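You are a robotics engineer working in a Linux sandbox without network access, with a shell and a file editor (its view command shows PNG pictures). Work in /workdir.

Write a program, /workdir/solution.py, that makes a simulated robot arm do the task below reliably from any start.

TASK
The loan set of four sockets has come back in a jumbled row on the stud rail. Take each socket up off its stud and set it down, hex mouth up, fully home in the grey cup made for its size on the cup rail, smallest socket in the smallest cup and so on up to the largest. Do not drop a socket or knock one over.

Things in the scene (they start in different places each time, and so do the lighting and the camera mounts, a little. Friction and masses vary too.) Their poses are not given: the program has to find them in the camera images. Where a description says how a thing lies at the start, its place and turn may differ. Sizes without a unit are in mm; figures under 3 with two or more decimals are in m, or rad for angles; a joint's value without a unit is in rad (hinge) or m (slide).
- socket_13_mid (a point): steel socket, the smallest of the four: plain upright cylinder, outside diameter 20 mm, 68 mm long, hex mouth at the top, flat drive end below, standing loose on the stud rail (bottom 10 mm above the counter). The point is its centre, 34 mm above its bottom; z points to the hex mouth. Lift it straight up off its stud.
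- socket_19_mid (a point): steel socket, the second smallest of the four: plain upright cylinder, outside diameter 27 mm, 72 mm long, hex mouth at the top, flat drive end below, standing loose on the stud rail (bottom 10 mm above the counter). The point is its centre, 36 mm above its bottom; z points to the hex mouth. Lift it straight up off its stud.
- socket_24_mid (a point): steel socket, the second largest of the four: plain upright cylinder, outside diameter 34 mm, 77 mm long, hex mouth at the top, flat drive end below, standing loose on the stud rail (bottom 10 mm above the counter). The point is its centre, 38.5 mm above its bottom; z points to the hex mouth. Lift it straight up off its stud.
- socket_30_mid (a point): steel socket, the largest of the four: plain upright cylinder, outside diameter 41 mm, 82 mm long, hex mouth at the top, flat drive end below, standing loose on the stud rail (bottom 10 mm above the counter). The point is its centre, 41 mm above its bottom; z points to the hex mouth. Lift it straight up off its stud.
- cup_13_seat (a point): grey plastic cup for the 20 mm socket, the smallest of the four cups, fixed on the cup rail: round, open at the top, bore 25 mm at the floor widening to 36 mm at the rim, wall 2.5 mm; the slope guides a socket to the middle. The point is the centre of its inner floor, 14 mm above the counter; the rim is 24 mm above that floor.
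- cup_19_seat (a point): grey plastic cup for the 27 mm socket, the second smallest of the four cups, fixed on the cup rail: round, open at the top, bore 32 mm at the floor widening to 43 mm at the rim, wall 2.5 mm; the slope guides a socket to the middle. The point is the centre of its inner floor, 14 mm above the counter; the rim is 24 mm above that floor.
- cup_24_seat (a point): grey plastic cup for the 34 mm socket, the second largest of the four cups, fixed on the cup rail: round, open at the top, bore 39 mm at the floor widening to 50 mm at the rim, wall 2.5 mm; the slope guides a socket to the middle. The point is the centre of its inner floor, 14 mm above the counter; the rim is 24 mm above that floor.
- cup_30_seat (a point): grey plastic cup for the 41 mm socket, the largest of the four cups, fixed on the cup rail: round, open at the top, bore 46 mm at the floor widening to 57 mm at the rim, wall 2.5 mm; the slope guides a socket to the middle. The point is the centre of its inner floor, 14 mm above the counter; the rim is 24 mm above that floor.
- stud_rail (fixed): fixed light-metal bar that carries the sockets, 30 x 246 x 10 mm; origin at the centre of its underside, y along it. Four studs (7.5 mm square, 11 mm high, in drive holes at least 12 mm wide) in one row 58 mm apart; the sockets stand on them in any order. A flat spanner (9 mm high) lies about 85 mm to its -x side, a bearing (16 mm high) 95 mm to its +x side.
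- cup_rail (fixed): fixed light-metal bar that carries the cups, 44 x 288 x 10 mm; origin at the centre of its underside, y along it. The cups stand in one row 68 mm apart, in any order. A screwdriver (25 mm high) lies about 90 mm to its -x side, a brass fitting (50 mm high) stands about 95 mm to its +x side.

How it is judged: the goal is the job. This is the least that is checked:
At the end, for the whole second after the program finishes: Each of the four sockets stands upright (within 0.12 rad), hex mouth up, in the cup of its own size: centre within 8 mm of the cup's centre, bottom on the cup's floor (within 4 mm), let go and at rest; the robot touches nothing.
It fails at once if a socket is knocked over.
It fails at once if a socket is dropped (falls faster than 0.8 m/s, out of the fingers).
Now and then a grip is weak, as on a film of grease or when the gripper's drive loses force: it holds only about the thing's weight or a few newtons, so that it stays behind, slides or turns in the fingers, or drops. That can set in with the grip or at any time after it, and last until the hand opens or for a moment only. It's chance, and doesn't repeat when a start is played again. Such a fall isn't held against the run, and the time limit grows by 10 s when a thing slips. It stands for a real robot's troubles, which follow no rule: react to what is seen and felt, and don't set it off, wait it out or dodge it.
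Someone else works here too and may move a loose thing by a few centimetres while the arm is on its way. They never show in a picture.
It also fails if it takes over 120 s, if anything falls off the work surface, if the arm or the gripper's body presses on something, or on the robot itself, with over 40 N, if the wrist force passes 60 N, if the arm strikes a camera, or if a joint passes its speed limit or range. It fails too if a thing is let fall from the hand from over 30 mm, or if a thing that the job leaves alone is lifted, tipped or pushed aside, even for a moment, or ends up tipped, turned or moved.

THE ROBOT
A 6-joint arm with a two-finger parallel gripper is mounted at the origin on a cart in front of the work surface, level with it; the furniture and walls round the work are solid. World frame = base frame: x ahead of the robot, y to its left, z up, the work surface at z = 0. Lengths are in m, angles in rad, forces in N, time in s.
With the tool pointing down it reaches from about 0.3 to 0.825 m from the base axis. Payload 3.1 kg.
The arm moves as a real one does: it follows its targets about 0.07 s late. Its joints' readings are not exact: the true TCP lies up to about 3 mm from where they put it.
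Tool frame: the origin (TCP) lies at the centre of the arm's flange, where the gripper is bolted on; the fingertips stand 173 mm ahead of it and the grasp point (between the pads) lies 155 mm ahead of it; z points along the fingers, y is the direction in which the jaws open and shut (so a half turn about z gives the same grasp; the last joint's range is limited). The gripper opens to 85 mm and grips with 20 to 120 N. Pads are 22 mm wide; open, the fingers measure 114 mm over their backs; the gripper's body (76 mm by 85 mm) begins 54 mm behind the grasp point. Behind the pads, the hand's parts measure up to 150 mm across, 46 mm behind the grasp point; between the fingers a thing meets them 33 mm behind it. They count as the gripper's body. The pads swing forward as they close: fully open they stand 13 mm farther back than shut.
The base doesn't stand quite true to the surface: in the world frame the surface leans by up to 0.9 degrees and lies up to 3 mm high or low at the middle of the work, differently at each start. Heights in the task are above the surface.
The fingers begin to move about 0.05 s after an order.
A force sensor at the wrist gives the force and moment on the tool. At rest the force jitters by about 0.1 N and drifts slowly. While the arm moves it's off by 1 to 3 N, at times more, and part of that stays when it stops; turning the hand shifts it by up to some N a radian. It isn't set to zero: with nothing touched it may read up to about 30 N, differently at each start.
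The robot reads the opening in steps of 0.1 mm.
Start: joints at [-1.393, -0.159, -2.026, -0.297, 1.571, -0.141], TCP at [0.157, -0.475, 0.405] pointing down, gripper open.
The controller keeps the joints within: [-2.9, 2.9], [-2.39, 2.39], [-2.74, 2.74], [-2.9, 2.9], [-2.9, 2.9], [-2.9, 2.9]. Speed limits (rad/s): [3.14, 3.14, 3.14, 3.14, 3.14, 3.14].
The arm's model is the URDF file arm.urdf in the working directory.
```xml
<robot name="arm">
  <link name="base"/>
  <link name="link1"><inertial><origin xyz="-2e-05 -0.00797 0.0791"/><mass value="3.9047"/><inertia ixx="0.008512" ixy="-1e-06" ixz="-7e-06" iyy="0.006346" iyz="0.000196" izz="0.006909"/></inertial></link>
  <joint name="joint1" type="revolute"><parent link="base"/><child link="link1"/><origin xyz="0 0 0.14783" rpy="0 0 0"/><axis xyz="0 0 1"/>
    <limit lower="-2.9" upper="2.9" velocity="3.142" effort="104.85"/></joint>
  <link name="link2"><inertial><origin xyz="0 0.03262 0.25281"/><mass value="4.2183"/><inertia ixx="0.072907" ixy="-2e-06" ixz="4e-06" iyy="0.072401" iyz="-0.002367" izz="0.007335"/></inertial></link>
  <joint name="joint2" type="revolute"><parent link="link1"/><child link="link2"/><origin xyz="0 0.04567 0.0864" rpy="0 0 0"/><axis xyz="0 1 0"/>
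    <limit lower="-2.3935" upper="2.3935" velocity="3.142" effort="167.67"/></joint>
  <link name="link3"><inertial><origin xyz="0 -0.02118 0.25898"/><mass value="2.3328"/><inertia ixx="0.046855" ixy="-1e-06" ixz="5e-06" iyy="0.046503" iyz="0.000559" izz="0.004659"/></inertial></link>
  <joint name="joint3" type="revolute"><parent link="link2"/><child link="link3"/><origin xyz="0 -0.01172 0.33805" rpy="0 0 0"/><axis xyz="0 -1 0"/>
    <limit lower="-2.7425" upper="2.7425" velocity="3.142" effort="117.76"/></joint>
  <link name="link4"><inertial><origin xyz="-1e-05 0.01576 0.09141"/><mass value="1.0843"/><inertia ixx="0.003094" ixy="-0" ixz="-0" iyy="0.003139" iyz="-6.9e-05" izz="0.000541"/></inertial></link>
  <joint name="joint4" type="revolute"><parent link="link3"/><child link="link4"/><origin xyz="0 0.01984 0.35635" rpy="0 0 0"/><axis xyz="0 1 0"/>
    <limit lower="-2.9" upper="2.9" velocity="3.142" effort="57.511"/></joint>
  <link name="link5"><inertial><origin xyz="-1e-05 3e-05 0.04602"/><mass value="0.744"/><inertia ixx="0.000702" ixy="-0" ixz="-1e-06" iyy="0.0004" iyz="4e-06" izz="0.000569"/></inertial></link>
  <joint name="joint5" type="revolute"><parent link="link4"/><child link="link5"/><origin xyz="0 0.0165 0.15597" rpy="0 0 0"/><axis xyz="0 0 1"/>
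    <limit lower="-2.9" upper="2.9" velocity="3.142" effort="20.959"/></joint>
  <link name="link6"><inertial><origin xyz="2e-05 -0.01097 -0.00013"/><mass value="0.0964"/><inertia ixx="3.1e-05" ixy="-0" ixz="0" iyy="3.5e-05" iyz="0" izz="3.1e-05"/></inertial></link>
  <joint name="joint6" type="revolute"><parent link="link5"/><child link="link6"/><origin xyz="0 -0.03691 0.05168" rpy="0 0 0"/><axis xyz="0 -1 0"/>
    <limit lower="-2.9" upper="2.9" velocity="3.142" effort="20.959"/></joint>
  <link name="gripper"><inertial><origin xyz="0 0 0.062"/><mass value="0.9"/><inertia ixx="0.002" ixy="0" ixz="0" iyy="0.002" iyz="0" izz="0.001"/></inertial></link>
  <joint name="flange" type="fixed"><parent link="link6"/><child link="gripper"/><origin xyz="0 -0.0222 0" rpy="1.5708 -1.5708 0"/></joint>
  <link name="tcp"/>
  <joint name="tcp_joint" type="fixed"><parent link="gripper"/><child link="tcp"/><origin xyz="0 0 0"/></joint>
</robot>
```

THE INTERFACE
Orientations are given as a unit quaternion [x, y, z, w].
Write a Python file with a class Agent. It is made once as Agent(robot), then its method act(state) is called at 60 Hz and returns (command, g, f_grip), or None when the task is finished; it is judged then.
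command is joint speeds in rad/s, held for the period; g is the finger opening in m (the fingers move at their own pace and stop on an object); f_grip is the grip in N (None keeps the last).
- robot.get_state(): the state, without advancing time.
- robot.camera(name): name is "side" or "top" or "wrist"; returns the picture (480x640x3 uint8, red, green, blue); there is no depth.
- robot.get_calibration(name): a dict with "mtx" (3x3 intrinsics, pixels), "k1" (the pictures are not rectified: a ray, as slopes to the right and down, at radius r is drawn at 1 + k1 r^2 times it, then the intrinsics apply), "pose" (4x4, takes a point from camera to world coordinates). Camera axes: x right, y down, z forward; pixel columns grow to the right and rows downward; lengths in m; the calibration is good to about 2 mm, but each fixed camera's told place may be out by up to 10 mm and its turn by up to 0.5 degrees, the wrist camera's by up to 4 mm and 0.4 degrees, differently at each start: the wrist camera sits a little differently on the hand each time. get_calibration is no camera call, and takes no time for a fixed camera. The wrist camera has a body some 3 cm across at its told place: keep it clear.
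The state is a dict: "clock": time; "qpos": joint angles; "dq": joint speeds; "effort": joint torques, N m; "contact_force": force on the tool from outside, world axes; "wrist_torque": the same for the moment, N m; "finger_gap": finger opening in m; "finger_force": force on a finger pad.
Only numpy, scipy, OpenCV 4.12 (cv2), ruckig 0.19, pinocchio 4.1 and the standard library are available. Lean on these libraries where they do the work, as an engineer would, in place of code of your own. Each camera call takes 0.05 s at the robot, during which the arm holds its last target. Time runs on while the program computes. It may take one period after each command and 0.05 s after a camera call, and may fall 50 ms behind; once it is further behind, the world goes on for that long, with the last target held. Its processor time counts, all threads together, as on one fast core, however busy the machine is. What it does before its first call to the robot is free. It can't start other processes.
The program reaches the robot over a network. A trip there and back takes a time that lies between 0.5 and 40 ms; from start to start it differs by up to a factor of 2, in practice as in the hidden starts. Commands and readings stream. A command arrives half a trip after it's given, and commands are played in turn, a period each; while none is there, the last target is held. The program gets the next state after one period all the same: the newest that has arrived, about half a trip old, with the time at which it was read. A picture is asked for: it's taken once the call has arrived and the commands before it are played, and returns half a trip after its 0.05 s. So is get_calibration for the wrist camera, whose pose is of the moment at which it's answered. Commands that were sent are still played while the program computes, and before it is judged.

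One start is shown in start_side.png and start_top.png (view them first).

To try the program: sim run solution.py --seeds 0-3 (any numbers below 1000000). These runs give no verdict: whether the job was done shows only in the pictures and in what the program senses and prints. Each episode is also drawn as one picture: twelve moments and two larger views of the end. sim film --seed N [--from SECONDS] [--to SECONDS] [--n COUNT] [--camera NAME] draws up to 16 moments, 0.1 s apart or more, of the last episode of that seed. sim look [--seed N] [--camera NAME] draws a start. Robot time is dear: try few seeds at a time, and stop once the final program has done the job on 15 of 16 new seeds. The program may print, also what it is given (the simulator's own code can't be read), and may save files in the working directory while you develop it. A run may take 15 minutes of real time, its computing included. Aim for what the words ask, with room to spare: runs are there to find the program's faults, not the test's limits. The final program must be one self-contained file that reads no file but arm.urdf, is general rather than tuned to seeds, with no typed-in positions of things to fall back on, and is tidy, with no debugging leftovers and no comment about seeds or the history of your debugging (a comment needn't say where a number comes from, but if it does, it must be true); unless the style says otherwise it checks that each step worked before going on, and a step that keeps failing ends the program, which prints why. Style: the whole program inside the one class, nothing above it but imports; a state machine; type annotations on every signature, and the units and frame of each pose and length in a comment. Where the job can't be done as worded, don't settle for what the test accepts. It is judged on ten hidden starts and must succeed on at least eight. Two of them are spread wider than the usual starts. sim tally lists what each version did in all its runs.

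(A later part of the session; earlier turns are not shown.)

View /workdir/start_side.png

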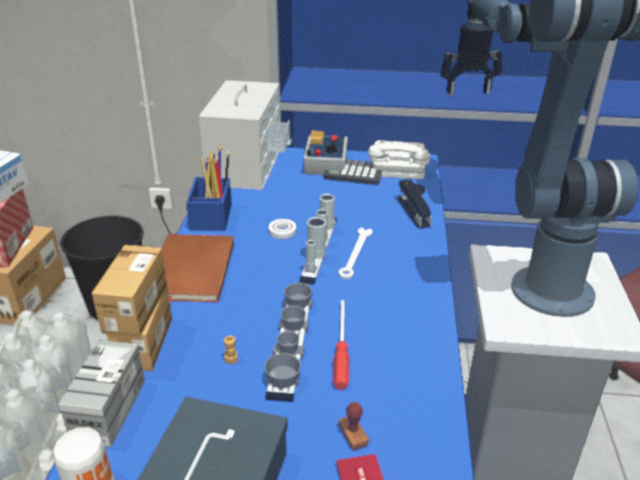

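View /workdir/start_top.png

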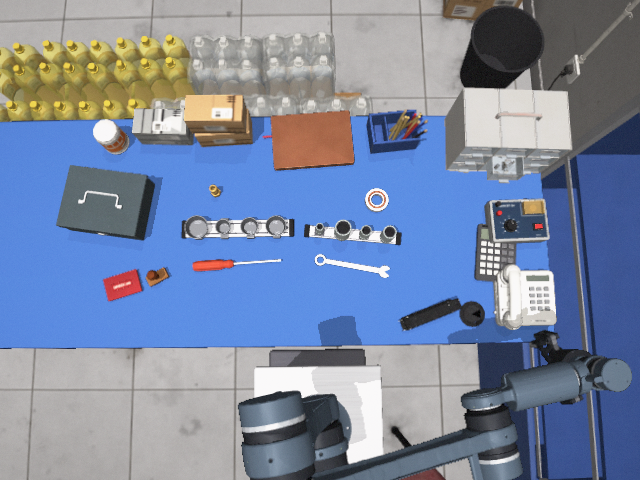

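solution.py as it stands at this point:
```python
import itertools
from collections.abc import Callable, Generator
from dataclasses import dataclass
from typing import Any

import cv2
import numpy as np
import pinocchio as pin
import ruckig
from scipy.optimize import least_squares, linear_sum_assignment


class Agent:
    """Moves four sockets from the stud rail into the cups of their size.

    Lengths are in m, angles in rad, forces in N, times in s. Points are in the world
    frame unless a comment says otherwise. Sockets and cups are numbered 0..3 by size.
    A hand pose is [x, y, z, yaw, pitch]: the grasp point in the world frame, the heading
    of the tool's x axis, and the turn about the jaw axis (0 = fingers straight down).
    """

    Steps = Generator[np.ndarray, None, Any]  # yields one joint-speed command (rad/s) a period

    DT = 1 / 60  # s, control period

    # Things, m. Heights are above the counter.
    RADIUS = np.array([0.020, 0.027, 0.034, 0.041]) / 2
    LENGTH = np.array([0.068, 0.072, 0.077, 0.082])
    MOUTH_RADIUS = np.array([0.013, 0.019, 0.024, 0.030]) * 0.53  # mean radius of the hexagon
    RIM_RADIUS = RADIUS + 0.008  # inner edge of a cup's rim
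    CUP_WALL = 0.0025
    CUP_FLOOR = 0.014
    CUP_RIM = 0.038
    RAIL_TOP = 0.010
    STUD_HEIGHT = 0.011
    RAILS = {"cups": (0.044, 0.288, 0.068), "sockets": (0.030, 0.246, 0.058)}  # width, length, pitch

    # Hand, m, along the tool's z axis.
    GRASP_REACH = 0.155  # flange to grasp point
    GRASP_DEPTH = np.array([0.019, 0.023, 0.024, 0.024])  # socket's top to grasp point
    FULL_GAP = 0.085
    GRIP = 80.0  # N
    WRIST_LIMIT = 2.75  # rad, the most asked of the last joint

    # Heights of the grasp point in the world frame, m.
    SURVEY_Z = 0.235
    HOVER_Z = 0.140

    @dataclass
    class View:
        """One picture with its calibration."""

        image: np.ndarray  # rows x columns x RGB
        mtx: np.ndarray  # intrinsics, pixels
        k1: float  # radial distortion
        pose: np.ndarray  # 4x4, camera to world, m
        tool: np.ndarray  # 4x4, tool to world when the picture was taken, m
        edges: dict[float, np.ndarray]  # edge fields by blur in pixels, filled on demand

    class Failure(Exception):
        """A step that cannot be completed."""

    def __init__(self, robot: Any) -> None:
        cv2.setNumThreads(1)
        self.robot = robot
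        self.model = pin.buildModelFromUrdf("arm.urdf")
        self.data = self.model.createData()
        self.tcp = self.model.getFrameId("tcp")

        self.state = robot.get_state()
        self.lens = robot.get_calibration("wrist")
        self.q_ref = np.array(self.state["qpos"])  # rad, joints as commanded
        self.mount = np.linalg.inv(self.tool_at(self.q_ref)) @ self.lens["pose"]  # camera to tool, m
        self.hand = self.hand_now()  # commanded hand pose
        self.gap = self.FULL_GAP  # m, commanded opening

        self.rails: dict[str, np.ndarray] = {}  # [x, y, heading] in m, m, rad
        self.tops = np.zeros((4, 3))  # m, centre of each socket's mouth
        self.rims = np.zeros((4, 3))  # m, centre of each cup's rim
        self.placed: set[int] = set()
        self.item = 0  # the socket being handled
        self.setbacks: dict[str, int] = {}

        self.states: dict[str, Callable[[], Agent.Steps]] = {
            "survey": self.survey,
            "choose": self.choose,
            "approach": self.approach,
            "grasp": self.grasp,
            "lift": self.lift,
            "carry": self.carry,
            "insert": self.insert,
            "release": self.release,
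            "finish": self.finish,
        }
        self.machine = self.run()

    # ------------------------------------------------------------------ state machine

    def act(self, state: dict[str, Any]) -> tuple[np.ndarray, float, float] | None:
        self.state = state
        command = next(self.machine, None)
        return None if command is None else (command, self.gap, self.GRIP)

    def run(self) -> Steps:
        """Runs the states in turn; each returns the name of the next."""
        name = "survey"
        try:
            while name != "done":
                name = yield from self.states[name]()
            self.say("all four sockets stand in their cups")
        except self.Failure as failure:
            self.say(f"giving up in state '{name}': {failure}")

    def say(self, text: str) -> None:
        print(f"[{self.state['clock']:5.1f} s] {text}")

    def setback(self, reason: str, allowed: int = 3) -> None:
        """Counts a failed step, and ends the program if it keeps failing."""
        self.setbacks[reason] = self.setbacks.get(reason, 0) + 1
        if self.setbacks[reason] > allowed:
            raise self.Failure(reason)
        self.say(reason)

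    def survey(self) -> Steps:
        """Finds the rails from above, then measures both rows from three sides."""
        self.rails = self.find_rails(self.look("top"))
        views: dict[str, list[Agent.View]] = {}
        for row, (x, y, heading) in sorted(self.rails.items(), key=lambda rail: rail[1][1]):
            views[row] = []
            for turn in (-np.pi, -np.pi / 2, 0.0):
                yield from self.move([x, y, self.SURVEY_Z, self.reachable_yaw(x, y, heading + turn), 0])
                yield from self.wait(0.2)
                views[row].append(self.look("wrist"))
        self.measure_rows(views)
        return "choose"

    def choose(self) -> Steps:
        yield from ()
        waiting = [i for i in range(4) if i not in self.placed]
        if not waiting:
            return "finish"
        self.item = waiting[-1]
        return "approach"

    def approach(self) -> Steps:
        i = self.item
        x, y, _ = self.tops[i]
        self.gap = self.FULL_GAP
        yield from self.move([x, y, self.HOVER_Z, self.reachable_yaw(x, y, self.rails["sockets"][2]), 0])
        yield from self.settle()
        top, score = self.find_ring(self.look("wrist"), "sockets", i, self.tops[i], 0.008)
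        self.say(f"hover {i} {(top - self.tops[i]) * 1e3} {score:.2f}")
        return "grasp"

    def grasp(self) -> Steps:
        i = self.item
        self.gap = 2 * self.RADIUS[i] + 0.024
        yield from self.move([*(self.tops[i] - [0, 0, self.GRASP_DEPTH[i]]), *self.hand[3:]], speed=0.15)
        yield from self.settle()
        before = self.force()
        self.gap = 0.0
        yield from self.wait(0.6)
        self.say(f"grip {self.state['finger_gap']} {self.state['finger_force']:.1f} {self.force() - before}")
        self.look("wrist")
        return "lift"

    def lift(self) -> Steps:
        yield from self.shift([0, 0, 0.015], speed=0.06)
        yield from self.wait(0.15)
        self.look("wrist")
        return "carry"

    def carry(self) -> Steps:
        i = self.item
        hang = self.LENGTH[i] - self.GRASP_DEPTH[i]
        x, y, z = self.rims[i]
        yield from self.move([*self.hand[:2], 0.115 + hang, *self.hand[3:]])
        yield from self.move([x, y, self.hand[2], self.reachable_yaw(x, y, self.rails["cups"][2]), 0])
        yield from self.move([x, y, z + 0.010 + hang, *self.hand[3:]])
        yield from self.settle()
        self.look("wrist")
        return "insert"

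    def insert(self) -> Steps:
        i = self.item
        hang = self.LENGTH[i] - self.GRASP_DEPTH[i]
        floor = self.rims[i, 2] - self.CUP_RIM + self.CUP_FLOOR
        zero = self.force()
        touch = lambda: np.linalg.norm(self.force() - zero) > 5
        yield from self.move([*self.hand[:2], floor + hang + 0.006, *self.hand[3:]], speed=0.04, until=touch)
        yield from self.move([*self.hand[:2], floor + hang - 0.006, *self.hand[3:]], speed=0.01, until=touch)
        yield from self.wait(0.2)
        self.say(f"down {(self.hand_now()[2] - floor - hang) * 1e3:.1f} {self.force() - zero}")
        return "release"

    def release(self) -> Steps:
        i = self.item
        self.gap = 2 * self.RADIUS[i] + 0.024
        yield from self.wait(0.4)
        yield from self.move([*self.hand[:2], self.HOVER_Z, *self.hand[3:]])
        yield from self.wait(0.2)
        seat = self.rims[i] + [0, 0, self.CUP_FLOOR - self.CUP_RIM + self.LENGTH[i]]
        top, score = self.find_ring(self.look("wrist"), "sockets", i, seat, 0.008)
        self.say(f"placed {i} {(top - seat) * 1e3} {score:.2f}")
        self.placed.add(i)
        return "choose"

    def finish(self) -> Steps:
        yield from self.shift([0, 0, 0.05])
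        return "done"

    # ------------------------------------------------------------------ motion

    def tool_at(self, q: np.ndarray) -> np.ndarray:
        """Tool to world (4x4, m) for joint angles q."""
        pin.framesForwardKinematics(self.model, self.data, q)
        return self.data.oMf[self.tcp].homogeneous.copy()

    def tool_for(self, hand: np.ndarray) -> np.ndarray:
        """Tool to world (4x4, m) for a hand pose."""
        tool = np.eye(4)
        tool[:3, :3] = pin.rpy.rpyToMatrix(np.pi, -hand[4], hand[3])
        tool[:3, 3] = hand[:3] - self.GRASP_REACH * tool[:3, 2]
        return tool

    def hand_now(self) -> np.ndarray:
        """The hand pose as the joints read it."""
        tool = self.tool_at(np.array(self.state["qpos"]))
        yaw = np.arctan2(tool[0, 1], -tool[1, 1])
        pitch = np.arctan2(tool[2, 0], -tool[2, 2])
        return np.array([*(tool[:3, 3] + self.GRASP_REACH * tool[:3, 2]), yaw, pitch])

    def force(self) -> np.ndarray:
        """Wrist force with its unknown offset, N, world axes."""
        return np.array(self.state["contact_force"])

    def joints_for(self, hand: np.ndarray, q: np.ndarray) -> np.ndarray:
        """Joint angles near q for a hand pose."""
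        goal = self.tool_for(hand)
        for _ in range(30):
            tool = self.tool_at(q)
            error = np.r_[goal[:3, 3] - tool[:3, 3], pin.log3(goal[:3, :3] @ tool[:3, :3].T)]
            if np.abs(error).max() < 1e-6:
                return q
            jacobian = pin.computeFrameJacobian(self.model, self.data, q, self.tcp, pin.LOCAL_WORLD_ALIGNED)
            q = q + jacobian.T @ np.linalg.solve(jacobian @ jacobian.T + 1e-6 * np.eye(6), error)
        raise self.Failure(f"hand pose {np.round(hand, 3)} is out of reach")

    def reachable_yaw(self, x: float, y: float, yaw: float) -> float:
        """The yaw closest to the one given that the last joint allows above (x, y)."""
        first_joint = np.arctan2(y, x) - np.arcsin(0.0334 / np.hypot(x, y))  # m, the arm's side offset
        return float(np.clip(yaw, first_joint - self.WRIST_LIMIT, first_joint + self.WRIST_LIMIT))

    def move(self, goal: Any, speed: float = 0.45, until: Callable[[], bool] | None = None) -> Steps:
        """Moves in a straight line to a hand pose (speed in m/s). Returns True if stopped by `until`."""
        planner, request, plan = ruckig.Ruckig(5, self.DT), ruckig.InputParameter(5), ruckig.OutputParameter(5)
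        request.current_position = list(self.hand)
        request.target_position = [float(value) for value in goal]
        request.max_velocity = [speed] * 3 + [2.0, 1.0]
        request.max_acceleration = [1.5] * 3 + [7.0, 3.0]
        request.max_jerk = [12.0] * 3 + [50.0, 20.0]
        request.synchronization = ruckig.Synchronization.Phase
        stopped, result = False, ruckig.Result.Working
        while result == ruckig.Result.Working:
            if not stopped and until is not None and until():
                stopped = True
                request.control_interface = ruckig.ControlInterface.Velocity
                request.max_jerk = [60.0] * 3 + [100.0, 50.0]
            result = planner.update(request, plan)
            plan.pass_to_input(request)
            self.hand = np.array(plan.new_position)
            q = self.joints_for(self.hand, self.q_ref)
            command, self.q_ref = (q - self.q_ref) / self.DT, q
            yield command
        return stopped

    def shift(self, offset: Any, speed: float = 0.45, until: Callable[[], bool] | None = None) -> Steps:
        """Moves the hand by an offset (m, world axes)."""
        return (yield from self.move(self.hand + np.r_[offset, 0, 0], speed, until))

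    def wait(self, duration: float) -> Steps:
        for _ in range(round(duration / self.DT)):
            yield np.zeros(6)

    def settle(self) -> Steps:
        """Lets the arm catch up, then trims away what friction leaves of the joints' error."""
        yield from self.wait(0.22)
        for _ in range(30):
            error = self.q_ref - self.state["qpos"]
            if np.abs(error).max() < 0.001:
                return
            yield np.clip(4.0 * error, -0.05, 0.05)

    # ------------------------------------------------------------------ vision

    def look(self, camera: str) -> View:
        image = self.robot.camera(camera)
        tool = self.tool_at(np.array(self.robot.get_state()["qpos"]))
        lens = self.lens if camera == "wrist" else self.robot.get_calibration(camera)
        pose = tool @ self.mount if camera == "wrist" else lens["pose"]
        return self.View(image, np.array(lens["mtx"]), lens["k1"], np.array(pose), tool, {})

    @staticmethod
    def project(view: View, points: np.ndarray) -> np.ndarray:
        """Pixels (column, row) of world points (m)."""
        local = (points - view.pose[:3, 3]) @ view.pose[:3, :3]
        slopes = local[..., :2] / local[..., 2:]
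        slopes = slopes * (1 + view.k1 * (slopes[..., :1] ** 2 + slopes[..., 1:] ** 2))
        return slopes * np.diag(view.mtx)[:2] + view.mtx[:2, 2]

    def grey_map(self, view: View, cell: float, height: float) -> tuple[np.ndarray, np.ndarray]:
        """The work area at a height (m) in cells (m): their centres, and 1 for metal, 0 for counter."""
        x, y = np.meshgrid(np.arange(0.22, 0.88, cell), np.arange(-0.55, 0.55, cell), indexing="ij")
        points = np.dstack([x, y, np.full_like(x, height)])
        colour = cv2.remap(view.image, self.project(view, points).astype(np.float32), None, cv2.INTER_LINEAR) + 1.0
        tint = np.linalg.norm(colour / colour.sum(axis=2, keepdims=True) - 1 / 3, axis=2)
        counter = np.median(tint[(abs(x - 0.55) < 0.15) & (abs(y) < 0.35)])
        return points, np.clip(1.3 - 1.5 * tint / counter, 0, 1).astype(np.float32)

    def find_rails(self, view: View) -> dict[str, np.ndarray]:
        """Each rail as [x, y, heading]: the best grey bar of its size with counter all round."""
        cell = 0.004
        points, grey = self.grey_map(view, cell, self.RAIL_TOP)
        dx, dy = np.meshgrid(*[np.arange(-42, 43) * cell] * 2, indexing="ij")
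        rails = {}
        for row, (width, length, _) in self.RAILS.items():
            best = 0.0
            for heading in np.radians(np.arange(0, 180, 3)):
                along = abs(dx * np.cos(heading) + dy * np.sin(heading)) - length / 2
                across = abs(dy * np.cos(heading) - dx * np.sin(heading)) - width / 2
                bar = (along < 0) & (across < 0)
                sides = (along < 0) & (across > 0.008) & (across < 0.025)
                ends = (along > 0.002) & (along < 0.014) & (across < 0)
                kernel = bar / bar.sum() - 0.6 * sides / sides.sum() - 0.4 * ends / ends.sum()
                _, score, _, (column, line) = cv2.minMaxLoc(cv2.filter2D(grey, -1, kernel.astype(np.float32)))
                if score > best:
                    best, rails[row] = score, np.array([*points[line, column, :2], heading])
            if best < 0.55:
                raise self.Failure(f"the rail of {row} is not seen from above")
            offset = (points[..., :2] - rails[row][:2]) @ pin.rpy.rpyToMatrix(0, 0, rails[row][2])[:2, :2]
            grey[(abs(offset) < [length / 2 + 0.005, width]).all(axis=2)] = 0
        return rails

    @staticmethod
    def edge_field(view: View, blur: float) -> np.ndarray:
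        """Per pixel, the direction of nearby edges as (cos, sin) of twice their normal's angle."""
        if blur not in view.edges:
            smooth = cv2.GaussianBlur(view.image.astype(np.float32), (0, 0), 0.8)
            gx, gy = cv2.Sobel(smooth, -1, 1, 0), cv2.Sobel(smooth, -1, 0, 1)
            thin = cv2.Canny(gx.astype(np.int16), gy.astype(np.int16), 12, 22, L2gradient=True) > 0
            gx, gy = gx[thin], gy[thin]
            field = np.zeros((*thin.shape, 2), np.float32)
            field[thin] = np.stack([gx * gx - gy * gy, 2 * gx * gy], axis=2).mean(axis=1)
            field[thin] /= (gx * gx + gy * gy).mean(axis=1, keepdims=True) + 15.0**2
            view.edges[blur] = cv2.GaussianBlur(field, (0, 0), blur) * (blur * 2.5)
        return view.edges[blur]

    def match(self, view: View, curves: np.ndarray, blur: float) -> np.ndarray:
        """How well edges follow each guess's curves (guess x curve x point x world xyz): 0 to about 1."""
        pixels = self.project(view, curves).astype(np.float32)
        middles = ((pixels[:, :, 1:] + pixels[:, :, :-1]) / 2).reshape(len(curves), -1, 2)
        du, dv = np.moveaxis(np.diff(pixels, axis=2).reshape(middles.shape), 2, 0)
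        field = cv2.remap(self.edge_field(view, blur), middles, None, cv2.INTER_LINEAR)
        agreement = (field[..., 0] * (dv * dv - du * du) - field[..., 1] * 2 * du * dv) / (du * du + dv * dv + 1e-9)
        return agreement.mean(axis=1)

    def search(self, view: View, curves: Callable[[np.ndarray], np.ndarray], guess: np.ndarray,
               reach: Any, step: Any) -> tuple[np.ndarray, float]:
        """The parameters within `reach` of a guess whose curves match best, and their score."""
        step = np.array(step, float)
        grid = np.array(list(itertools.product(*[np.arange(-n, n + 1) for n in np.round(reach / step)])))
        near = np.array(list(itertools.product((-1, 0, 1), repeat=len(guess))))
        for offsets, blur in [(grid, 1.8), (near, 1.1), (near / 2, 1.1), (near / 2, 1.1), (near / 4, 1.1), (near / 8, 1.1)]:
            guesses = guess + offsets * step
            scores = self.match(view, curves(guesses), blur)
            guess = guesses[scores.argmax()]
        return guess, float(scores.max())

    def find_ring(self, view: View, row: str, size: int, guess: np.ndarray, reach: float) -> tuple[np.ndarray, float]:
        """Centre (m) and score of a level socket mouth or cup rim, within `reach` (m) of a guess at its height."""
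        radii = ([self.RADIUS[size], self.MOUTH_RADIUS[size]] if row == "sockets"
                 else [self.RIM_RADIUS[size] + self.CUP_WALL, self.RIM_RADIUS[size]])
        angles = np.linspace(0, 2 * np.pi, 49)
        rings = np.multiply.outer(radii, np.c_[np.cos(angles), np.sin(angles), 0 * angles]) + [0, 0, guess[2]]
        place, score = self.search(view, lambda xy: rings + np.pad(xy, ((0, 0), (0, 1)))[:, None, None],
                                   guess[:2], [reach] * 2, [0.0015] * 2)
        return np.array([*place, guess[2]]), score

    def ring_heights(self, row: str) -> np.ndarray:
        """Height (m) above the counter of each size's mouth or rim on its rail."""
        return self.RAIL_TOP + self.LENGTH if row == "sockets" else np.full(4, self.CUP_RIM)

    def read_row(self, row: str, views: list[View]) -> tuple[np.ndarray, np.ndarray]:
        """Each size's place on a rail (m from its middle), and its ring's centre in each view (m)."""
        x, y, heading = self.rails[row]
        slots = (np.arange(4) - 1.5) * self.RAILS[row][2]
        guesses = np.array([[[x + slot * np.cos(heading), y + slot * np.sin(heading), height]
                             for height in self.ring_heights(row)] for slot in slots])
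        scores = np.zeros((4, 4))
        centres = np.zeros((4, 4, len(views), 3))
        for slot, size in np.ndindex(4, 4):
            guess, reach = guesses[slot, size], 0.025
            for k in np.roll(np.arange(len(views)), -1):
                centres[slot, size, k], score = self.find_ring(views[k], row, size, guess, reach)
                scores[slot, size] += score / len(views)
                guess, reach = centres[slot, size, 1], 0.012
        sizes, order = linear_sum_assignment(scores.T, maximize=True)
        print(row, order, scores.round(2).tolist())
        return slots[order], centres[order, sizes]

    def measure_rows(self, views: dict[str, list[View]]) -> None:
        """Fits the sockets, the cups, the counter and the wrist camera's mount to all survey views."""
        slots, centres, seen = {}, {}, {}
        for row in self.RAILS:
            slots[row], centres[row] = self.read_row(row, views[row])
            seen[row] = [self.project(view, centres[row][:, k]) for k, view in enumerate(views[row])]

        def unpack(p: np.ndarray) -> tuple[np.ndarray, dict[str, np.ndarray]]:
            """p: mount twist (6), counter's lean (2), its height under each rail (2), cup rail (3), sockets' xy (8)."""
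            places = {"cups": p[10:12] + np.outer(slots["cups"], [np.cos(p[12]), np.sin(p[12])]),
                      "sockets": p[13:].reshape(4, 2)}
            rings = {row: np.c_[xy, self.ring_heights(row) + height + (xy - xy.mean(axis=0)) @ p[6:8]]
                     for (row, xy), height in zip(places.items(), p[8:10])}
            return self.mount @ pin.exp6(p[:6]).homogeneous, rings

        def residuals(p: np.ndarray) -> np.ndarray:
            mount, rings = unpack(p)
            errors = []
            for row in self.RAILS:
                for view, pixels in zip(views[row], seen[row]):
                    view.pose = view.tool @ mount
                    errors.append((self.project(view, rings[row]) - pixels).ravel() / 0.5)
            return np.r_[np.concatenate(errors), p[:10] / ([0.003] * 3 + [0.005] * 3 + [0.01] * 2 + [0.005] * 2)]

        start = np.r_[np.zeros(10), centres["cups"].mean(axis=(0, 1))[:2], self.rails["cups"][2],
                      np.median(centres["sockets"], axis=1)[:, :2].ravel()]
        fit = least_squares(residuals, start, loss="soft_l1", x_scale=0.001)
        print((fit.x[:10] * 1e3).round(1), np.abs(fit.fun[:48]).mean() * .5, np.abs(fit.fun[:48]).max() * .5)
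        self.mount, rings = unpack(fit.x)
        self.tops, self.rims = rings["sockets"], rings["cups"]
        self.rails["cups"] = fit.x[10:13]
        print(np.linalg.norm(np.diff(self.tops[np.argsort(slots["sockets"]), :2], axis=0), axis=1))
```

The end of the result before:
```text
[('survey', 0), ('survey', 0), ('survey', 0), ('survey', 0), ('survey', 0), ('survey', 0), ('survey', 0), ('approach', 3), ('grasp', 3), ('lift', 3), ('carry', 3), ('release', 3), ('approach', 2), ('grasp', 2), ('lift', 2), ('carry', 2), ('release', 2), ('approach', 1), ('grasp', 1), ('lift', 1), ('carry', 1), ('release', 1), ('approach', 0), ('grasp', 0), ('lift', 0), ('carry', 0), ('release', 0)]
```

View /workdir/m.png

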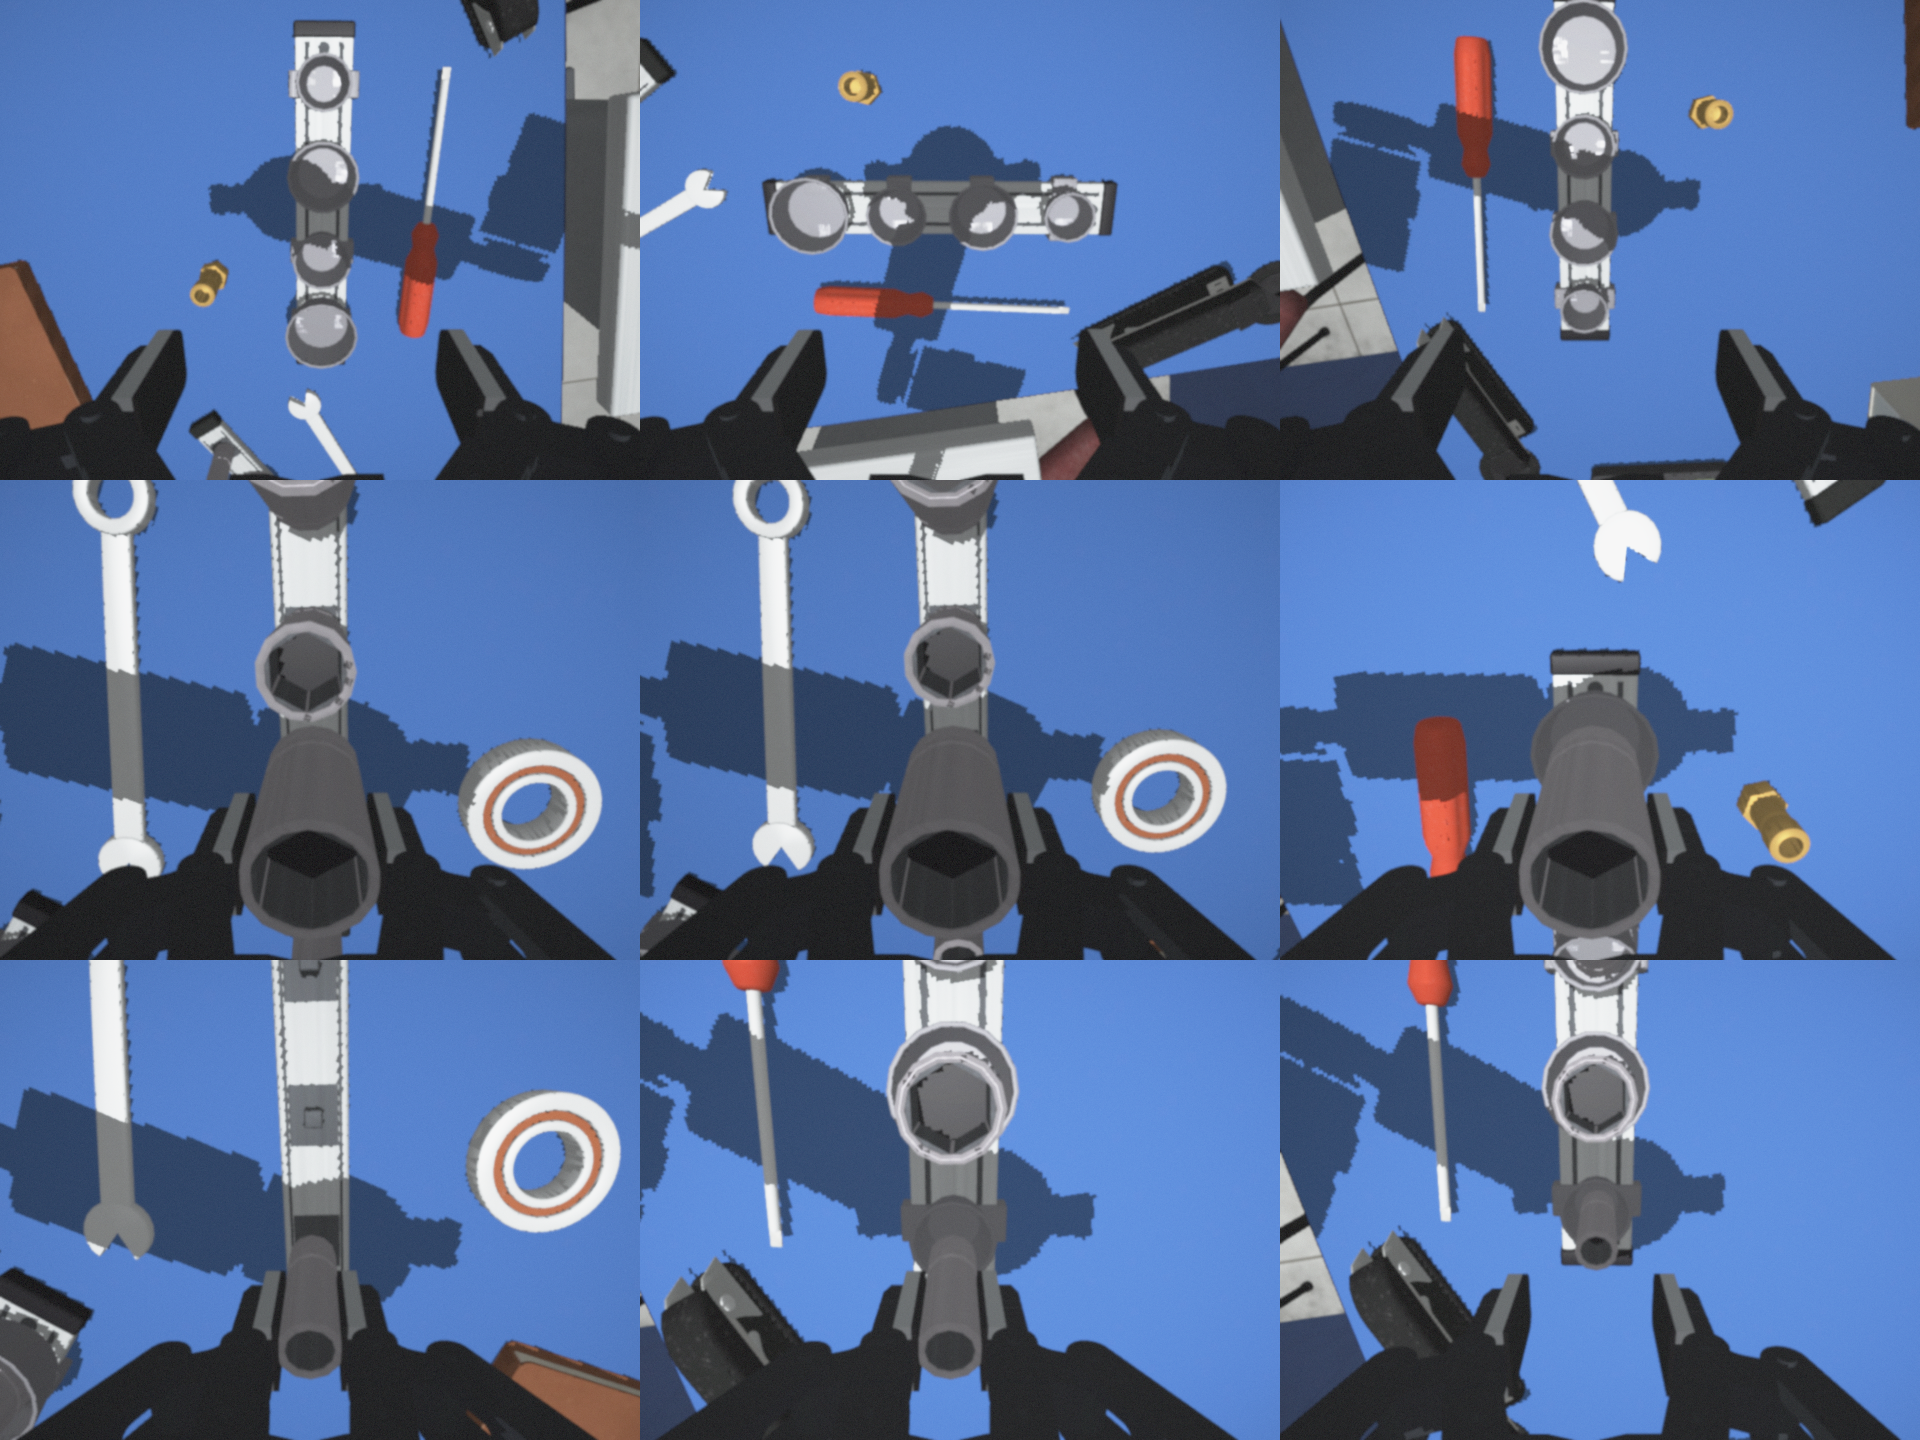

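```bash
cd /workdir; cat > dev/off.py <<'E'
import sys,pickle,glob,numpy as np,cv2,time
sys.path.insert(0,'/workdir')
from solution import Agent
np.set_printoptions(precision=2,suppress=True,linewidth=220)
def load(f):
    rec,log=pickle.load(open(f,'rb'))
    class R:
        def get_state(s): return log[0][2]
        def get_calibration(s,n):
            w=[r for r in rec if r['cam']=='wrist'][0]
            return dict(mtx=w['mtx'],k1=w['k1'],pose=np.eye(4))
    a=Agent(R()); a.mount=rec[1]['mount']
    V=[Agent.View(r['image'],r['mtx'],r['k1'],r['pose'].copy(),r['tool'],{}) for r in rec]
    return a,rec,log,V
E
cat > dev/o1.py <<'E'
from off import *
import pinocchio as pin
ang=np.linspace(0,2*np.pi,49);C=np.c_[np.cos(ang),np.sin(ang),0*ang]
rs=np.arange(-5,13,.5)*1e-3
print(rs*1e3)
for f in sorted(glob.glob('data/r*.pk')):
    a,rec,log,V=load(f);rims=rec[-1]['rims'];tops=rec[7]['tops']
    for v in V[1:7]: v.pose=v.tool@rec[-1]['mount']
    for name,P,dz in(('rim',rims,0),('floor',rims,-.024),('sock',tops,0)):
        vs=[v for v in V[1:7] if np.linalg.norm(v.tool[:2,3]-P.mean(0)[:2])<.06]
        for i in range(4) if name=='sock' else [None]:
            s=np.mean([a.match(v,(P[k]+[0,0,dz]+(a.RADIUS[k]+rs)[:,None,None]*C)[:,None],1.1) for v in vs for k in ([i] if i is not None else range(4))],0)
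            print(name,i,(s*100).astype(int))
E
python dev/o1.py
```

```text
[-5.  -4.5 -4.  -3.5 -3.  -2.5 -2.  -1.5 -1.  -0.5  0.   0.5  1.   1.5  2.   2.5  3.   3.5  4.   4.5  5.   5.5  6.   6.5  7.   7.5  8.   8.5  9.   9.5 10.  10.5 11.  11.5 12.  12.5]
rim None [ 7  7  7  6  5  5  5  5  6  8 10 12 14 14 13 12 11 10  9  8  7 10 17 32 52 71 79 72 60 53 49 45 36 25 16 11]
floor None [17 18 18 16 13 11  8  6  5  6  8 11 16 25 37 51 61 62 55 44 35 29 25 21 19 17 17 18 18 17 17 17 17 17 17 17]
sock 0 [14 32 60 85 93 76 51 40 48 65 73 64 47 29 16  9  5  3  2  2  2  1  0 -2 -3 -3 -4 -3 -3 -3 -4 -4 -3 -2 -1 -1]
sock 1 [17 41 70 90 87 64 41 38 53 73 78 63 39 19  7  2  0  0 -2 -3 -4 -4 -4 -2 -1  0 -1 -1 -1 -2 -2 -3 -3 -4 -3 -2]
sock 2 [43 71 92 91 68 40 26 35 61 85 89 67 38 17  9  6  6  6  5  4  3  2  1  0  0 -1 -2 -3 -3 -3 -3 -2 -1 -1  0  0]
sock 3 [60 74 81 78 66 53 47 53 68 80 78 59 35 16  6  2  1  1  1  1  1  1  1  1  1  2  2  1  0 -1 -1 -1 -1 -1  0  0]
rim None [ 7  8  7  6  5  4  3  4  5  7  9 10 12 13 14 14 13 12 10  8  7  8 13 24 41 58 66 62 55 52 51 47 38 25 14  7]
floor None [-1 -1 -1 -1 -1 -1 -1 -1  0  0  2  4 11 22 39 56 67 66 54 40 29 21 17 15 15 16 19 20 22 22 22 21 19 18 16 14]
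sock 0 [16 31 56 81 88 72 48 39 49 65 70 60 44 29 20 14 10  6  4  3  1  0 -1 -3 -4 -4 -4 -4 -4 -3 -1 -1 -1 -1 -1 -1]
sock 1 [12 34 64 88 88 65 39 31 43 62 69 56 34 16  6  2  0  0  0  0  0 -1 -3 -4 -3 -2 -1  0 -1 -2 -3 -3 -4 -4 -4 -3]
sock 2 [48 75 91 84 57 32 25 39 66 85 81 58 32 16  9  5  4  2  1  0  0 -1 -2 -2 -2 -2 -2 -2 -2 -2 -1  0  0  0  0  0]
sock 3 [45 78 97 85 53 25 14 20 36 51 51 36 18  5  0 -1 -1 -1  0 -1 -1 -2 -2 -3 -3 -3 -4 -4 -3 -3 -3 -3 -3 -3 -2 -1]
rim None [ 5  6  6  6  7  7  8  8  8  9 10 12 14 16 16 14 12 11 10 10 10 12 18 30 47 64 72 70 63 56 49 40 29 18 11  7]
floor None [ 1  1  2  2  2  1  0  0  0  0  4 11 23 39 56 70 74 67 54 40 29 24 21 19 17 17 18 21 23 23 21 18 17 16 16 15]
sock 0 [12 32 63 90 95 72 44 32 42 58 63 50 30 16 12 13 13 10  7  5  3  1  0 -1 -1  0  2  3  3  1  0 -1 -3 -5 -5 -4]
sock 1 [15 36 67 90 87 66 47 45 61 75 74 58 38 21 10  4  1  0  1  1  1  0  0 -1 -2 -3 -3 -3 -3 -3 -2 -2 -1 -1 -1  0]
sock 2 [39 69 92 87 58 29 16 26 50 74 77 56 30 10  1 -1 -1 -1 -1 -1 -1 -1  0  0  0 -1 -2 -3 -3 -2 -1  0  1  2  2  2]
sock 3 [42 66 87 88 65 36 22 31 58 82 82 57 28 10  3  1  0  0 -1 -1 -1  0  0  0  1  3  5  6  6  7  7  7  6  5  3  2]
```

```bash
cd /workdir; python - <<'E'
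s=open('solution.py').read()
s=s.replace('''MOUTH_RADIUS = np.array([0.013, 0.019, 0.024, 0.030]) * 0.53  # mean radius of the hexagon''','''MOUTH_RADIUS = RADIUS - 0.0035  # where the mouth's edge shows in the pictures''')
s=s.replace('''    RIM_RADIUS = RADIUS + 0.008  # inner edge of a cup's rim
    CUP_WALL = 0.0025
''','')
a=s.index('        radii = ([self.RADIUS');b=s.index('        place, score = self.search')
s=s[:a]+'''        r = self.RADIUS[size]
        circles = ([(r, 0.0), (self.MOUTH_RADIUS[size], 0.0)] if row == "sockets"  # radius, height over the centre
                   else [(r + 0.010, 0.0), (r + 0.008, 0.0), (r + 0.003, self.CUP_FLOOR - self.CUP_RIM)])
        angles = np.linspace(0, 2 * np.pi, 41)
        rings = np.array([np.c_[radius * np.cos(angles), radius * np.sin(angles), np.full(41, guess[2] + height)]
                          for radius, height in circles])
'''+s[b:]
s=s.replace('''    def ring_heights(''','''    def outline(self, view: View, size: int, tops: np.ndarray, axes: np.ndarray) -> np.ndarray:
        """Curves of a socket seen from its mouth's side, for each mouth centre (m) and axis (towards the mouth)."""
        radius, length = self.RADIUS[size], self.LENGTH[size]
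        sight = view.pose[:3, 3] - tops
        sight = sight - (sight * axes).sum(axis=1, keepdims=True) * axes
        distance = np.linalg.norm(sight, axis=1, keepdims=True)
        front = sight / distance
        side = np.cross(axes, front)
        grazing = np.arccos(np.minimum(radius / distance, 0.99))
        run = np.linspace(-1, 1, 13)

        def points(angle: np.ndarray, radius: float, depth: Any) -> np.ndarray:
            around = np.cos(angle)[..., None] * front[:, None] + np.sin(angle)[..., None] * side[:, None]
            return tops[:, None] + radius * around - np.reshape(depth, (-1, 1)) * axes[:, None]

        halves = [points(run * np.pi / 2 + turn, r, 0) for r in (radius, self.MOUTH_RADIUS[size]) for turn in (0, np.pi)]
        flanks = [points(sign * grazing, radius, (run + 1) / 2 * length) for sign in (-1, 1)]
        return np.stack([*halves, *flanks, points(run * grazing, radius, length)], axis=1)

    def find_in_hand(self, view: View, guess: Any, reach: Any) -> tuple[np.ndarray, float]:
        """The held socket as [x, z, tilt] and its score: its mouth in the tool frame (m), its turn about y (rad)."""
        def curves(poses: np.ndarray) -> np.ndarray:
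            x, z, tilt = poses.T
            tops = np.c_[x, 0 * x, z] @ view.tool[:3, :3].T + view.tool[:3, 3]
            return self.outline(view, self.item, tops, np.c_[np.sin(tilt), 0 * x, -np.cos(tilt)] @ view.tool[:3, :3].T)

        return self.search(view, curves, np.array(guess), reach, [0.001, 0.0015, 0.06])

    def ring_heights(''')
open('solution.py','w').write(s)
E
cat > dev/o2.py <<'E'
from off import *
for f in sys.argv[1:]:
    a,rec,log,V=load(f)
    a.rails=a.find_rails(V[0])
    vs={r:[v for v in V[1:7] if np.linalg.norm(v.tool[:2,3]-a.rails[r][:2])<.06] for r in a.rails}
    a.measure_rows(vs)
    for r,v in zip(rec,V):
        if r['nm'] in('grasp','lift','carry'):
            a.item=r['item'];t=time.process_time()
            p,s=a.find_in_hand(v,[0,.155-a.GRASP_DEPTH[a.item]+.012,0],[.012,.022,.4])
            print(r['nm'],a.item,(p-[0,.155-a.GRASP_DEPTH[a.item],0])*[1e3,1e3,1],round(s,2),round(time.process_time()-t,2))
E
python dev/o2.py data/r*.pk
```

```text
cups [2 0 1 3] [[0.38, 0.59, 0.37, 0.3], [0.41, 0.45, 0.67, 0.33], [0.6, 0.3, 0.3, 0.19], [0.31, 0.38, 0.4, 0.73]]
sockets [3 0 1 2] [[0.44, 0.85, 0.34, 0.2], [0.34, 0.47, 0.83, 0.35], [0.3, 0.38, 0.55, 0.81], [0.82, 0.36, 0.2, 0.17]]
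[ 0.1 -2.5 -1.  -1.  -7.2 -1.1 -0.6  2.   2.2 -4. ] 0.16742161679970438 0.5691796161974025
[0.06 0.06 0.06]
grasp 3 [-2.62  4.31  0.07] 0.49 0.76
lift 3 [-3.25  5.06  0.07] 0.53 0.43
carry 3 [-2.88  4.69  0.07] 0.54 0.51
grasp 2 [-4.25  6.    0.08] 0.5 0.48
lift 2 [-4.38  6.19  0.08] 0.5 0.48
carry 2 [-3.88  5.44  0.08] 0.52 0.47
grasp 1 [ 8.   31.5   0.42] 0.51 0.64
lift 1 [13.75 17.81  0.41] 0.52 0.48
carry 1 [ 7.75 31.31  0.41] 0.49 0.45
grasp 0 [-1.75  1.13  0.14] 0.48 0.54
lift 0 [-4.12  3.94  0.12] 0.43 0.44
carry 0 [-4.38  4.69  0.12] 0.43 0.67
cups [0 2 1 3] [[0.7, 0.4, 0.32, 0.23], [0.31, 0.35, 0.54, 0.27], [0.31, 0.45, 0.23, 0.17], [0.28, 0.41, 0.42, 0.81]]
sockets [0 2 3 1] [[0.77, 0.4, 0.2, 0.17], [0.25, 0.26, 0.51, 0.69], [0.24, 0.79, 0.34, 0.17], [0.36, 0.45, 0.86, 0.38]]
[-1.7  1.  -0.1  0.8  3.3  1.5  4.5  1.1 -1.2 -0.1] 0.15646953181776327 0.7115246303412448
[0.06 0.06 0.06]
grasp 3 [-1.13  1.69  0.01] 0.58 0.52
lift 3 [-1.25  1.87  0.01] 0.63 0.42
carry 3 [-1.63  2.06  0.01] 0.65 0.4
grasp 2 [-1.38  1.69  0.01] 0.61 0.41
lift 2 [-0.88  1.31  0.02] 0.64 0.44
carry 2 [-1.38  1.69  0.01] 0.69 0.48
grasp 1 [0.12 0.75 0.03] 0.57 0.43
lift 1 [-2.62  3.19  0.  ] 0.52 0.44
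carry 1 [0.38 0.19 0.03] 0.55 0.48
grasp 0 [-3.    3.19  0.  ] 0.51 0.44
lift 0 [-3.12  3.19  0.  ] 0.51 0.65
carry 0 [-3.    3.19  0.  ] 0.51 0.44
cups [0 3 1 2] [[0.66, 0.34, 0.29, 0.22], [0.44, 0.38, 0.7, 0.36], [0.25, 0.42, 0.37, 0.69], [0.38, 0.7, 0.38, 0.32]]
sockets [1 0 3 2] [[0.41, 0.84, 0.38, 0.21], [0.78, 0.27, 0.24, 0.17], [0.25, 0.37, 0.45, 0.87], [0.35, 0.42, 0.83, 0.34]]
[ 0.2 -1.1 -0.2  0.2  4.8  1.8  1.1 -4.4 -0.   0.1] 0.1743127869074724 0.4935315394583881
[0.06 0.06 0.06]
grasp 3 [-3.25  5.25  0.07] 0.52 0.41
lift 3 [-3.75  5.81  0.08] 0.51 0.26
carry 3 [-3.88  6.19  0.08] 0.51 0.26
grasp 2 [-3.38  4.69  0.  ] 0.42 0.25
lift 2 [-3.38  4.69  0.01] 0.42 0.29
carry 2 [-5.38  7.31  0.09] 0.47 0.27
grasp 1 [ 2.88 -0.19 -0.01] 0.47 0.27
lift 1 [-4.38  9.    0.12] 0.45 0.28
carry 1 [ 6.12 35.06  0.41] 0.45 0.28
grasp 0 [ 5.62 -4.12  0.06] 0.46 0.27
lift 0 [ 5.12 -3.38  0.05] 0.43 0.31
carry 0 [ 5.25 -3.56  0.06] 0.45 0.3
```

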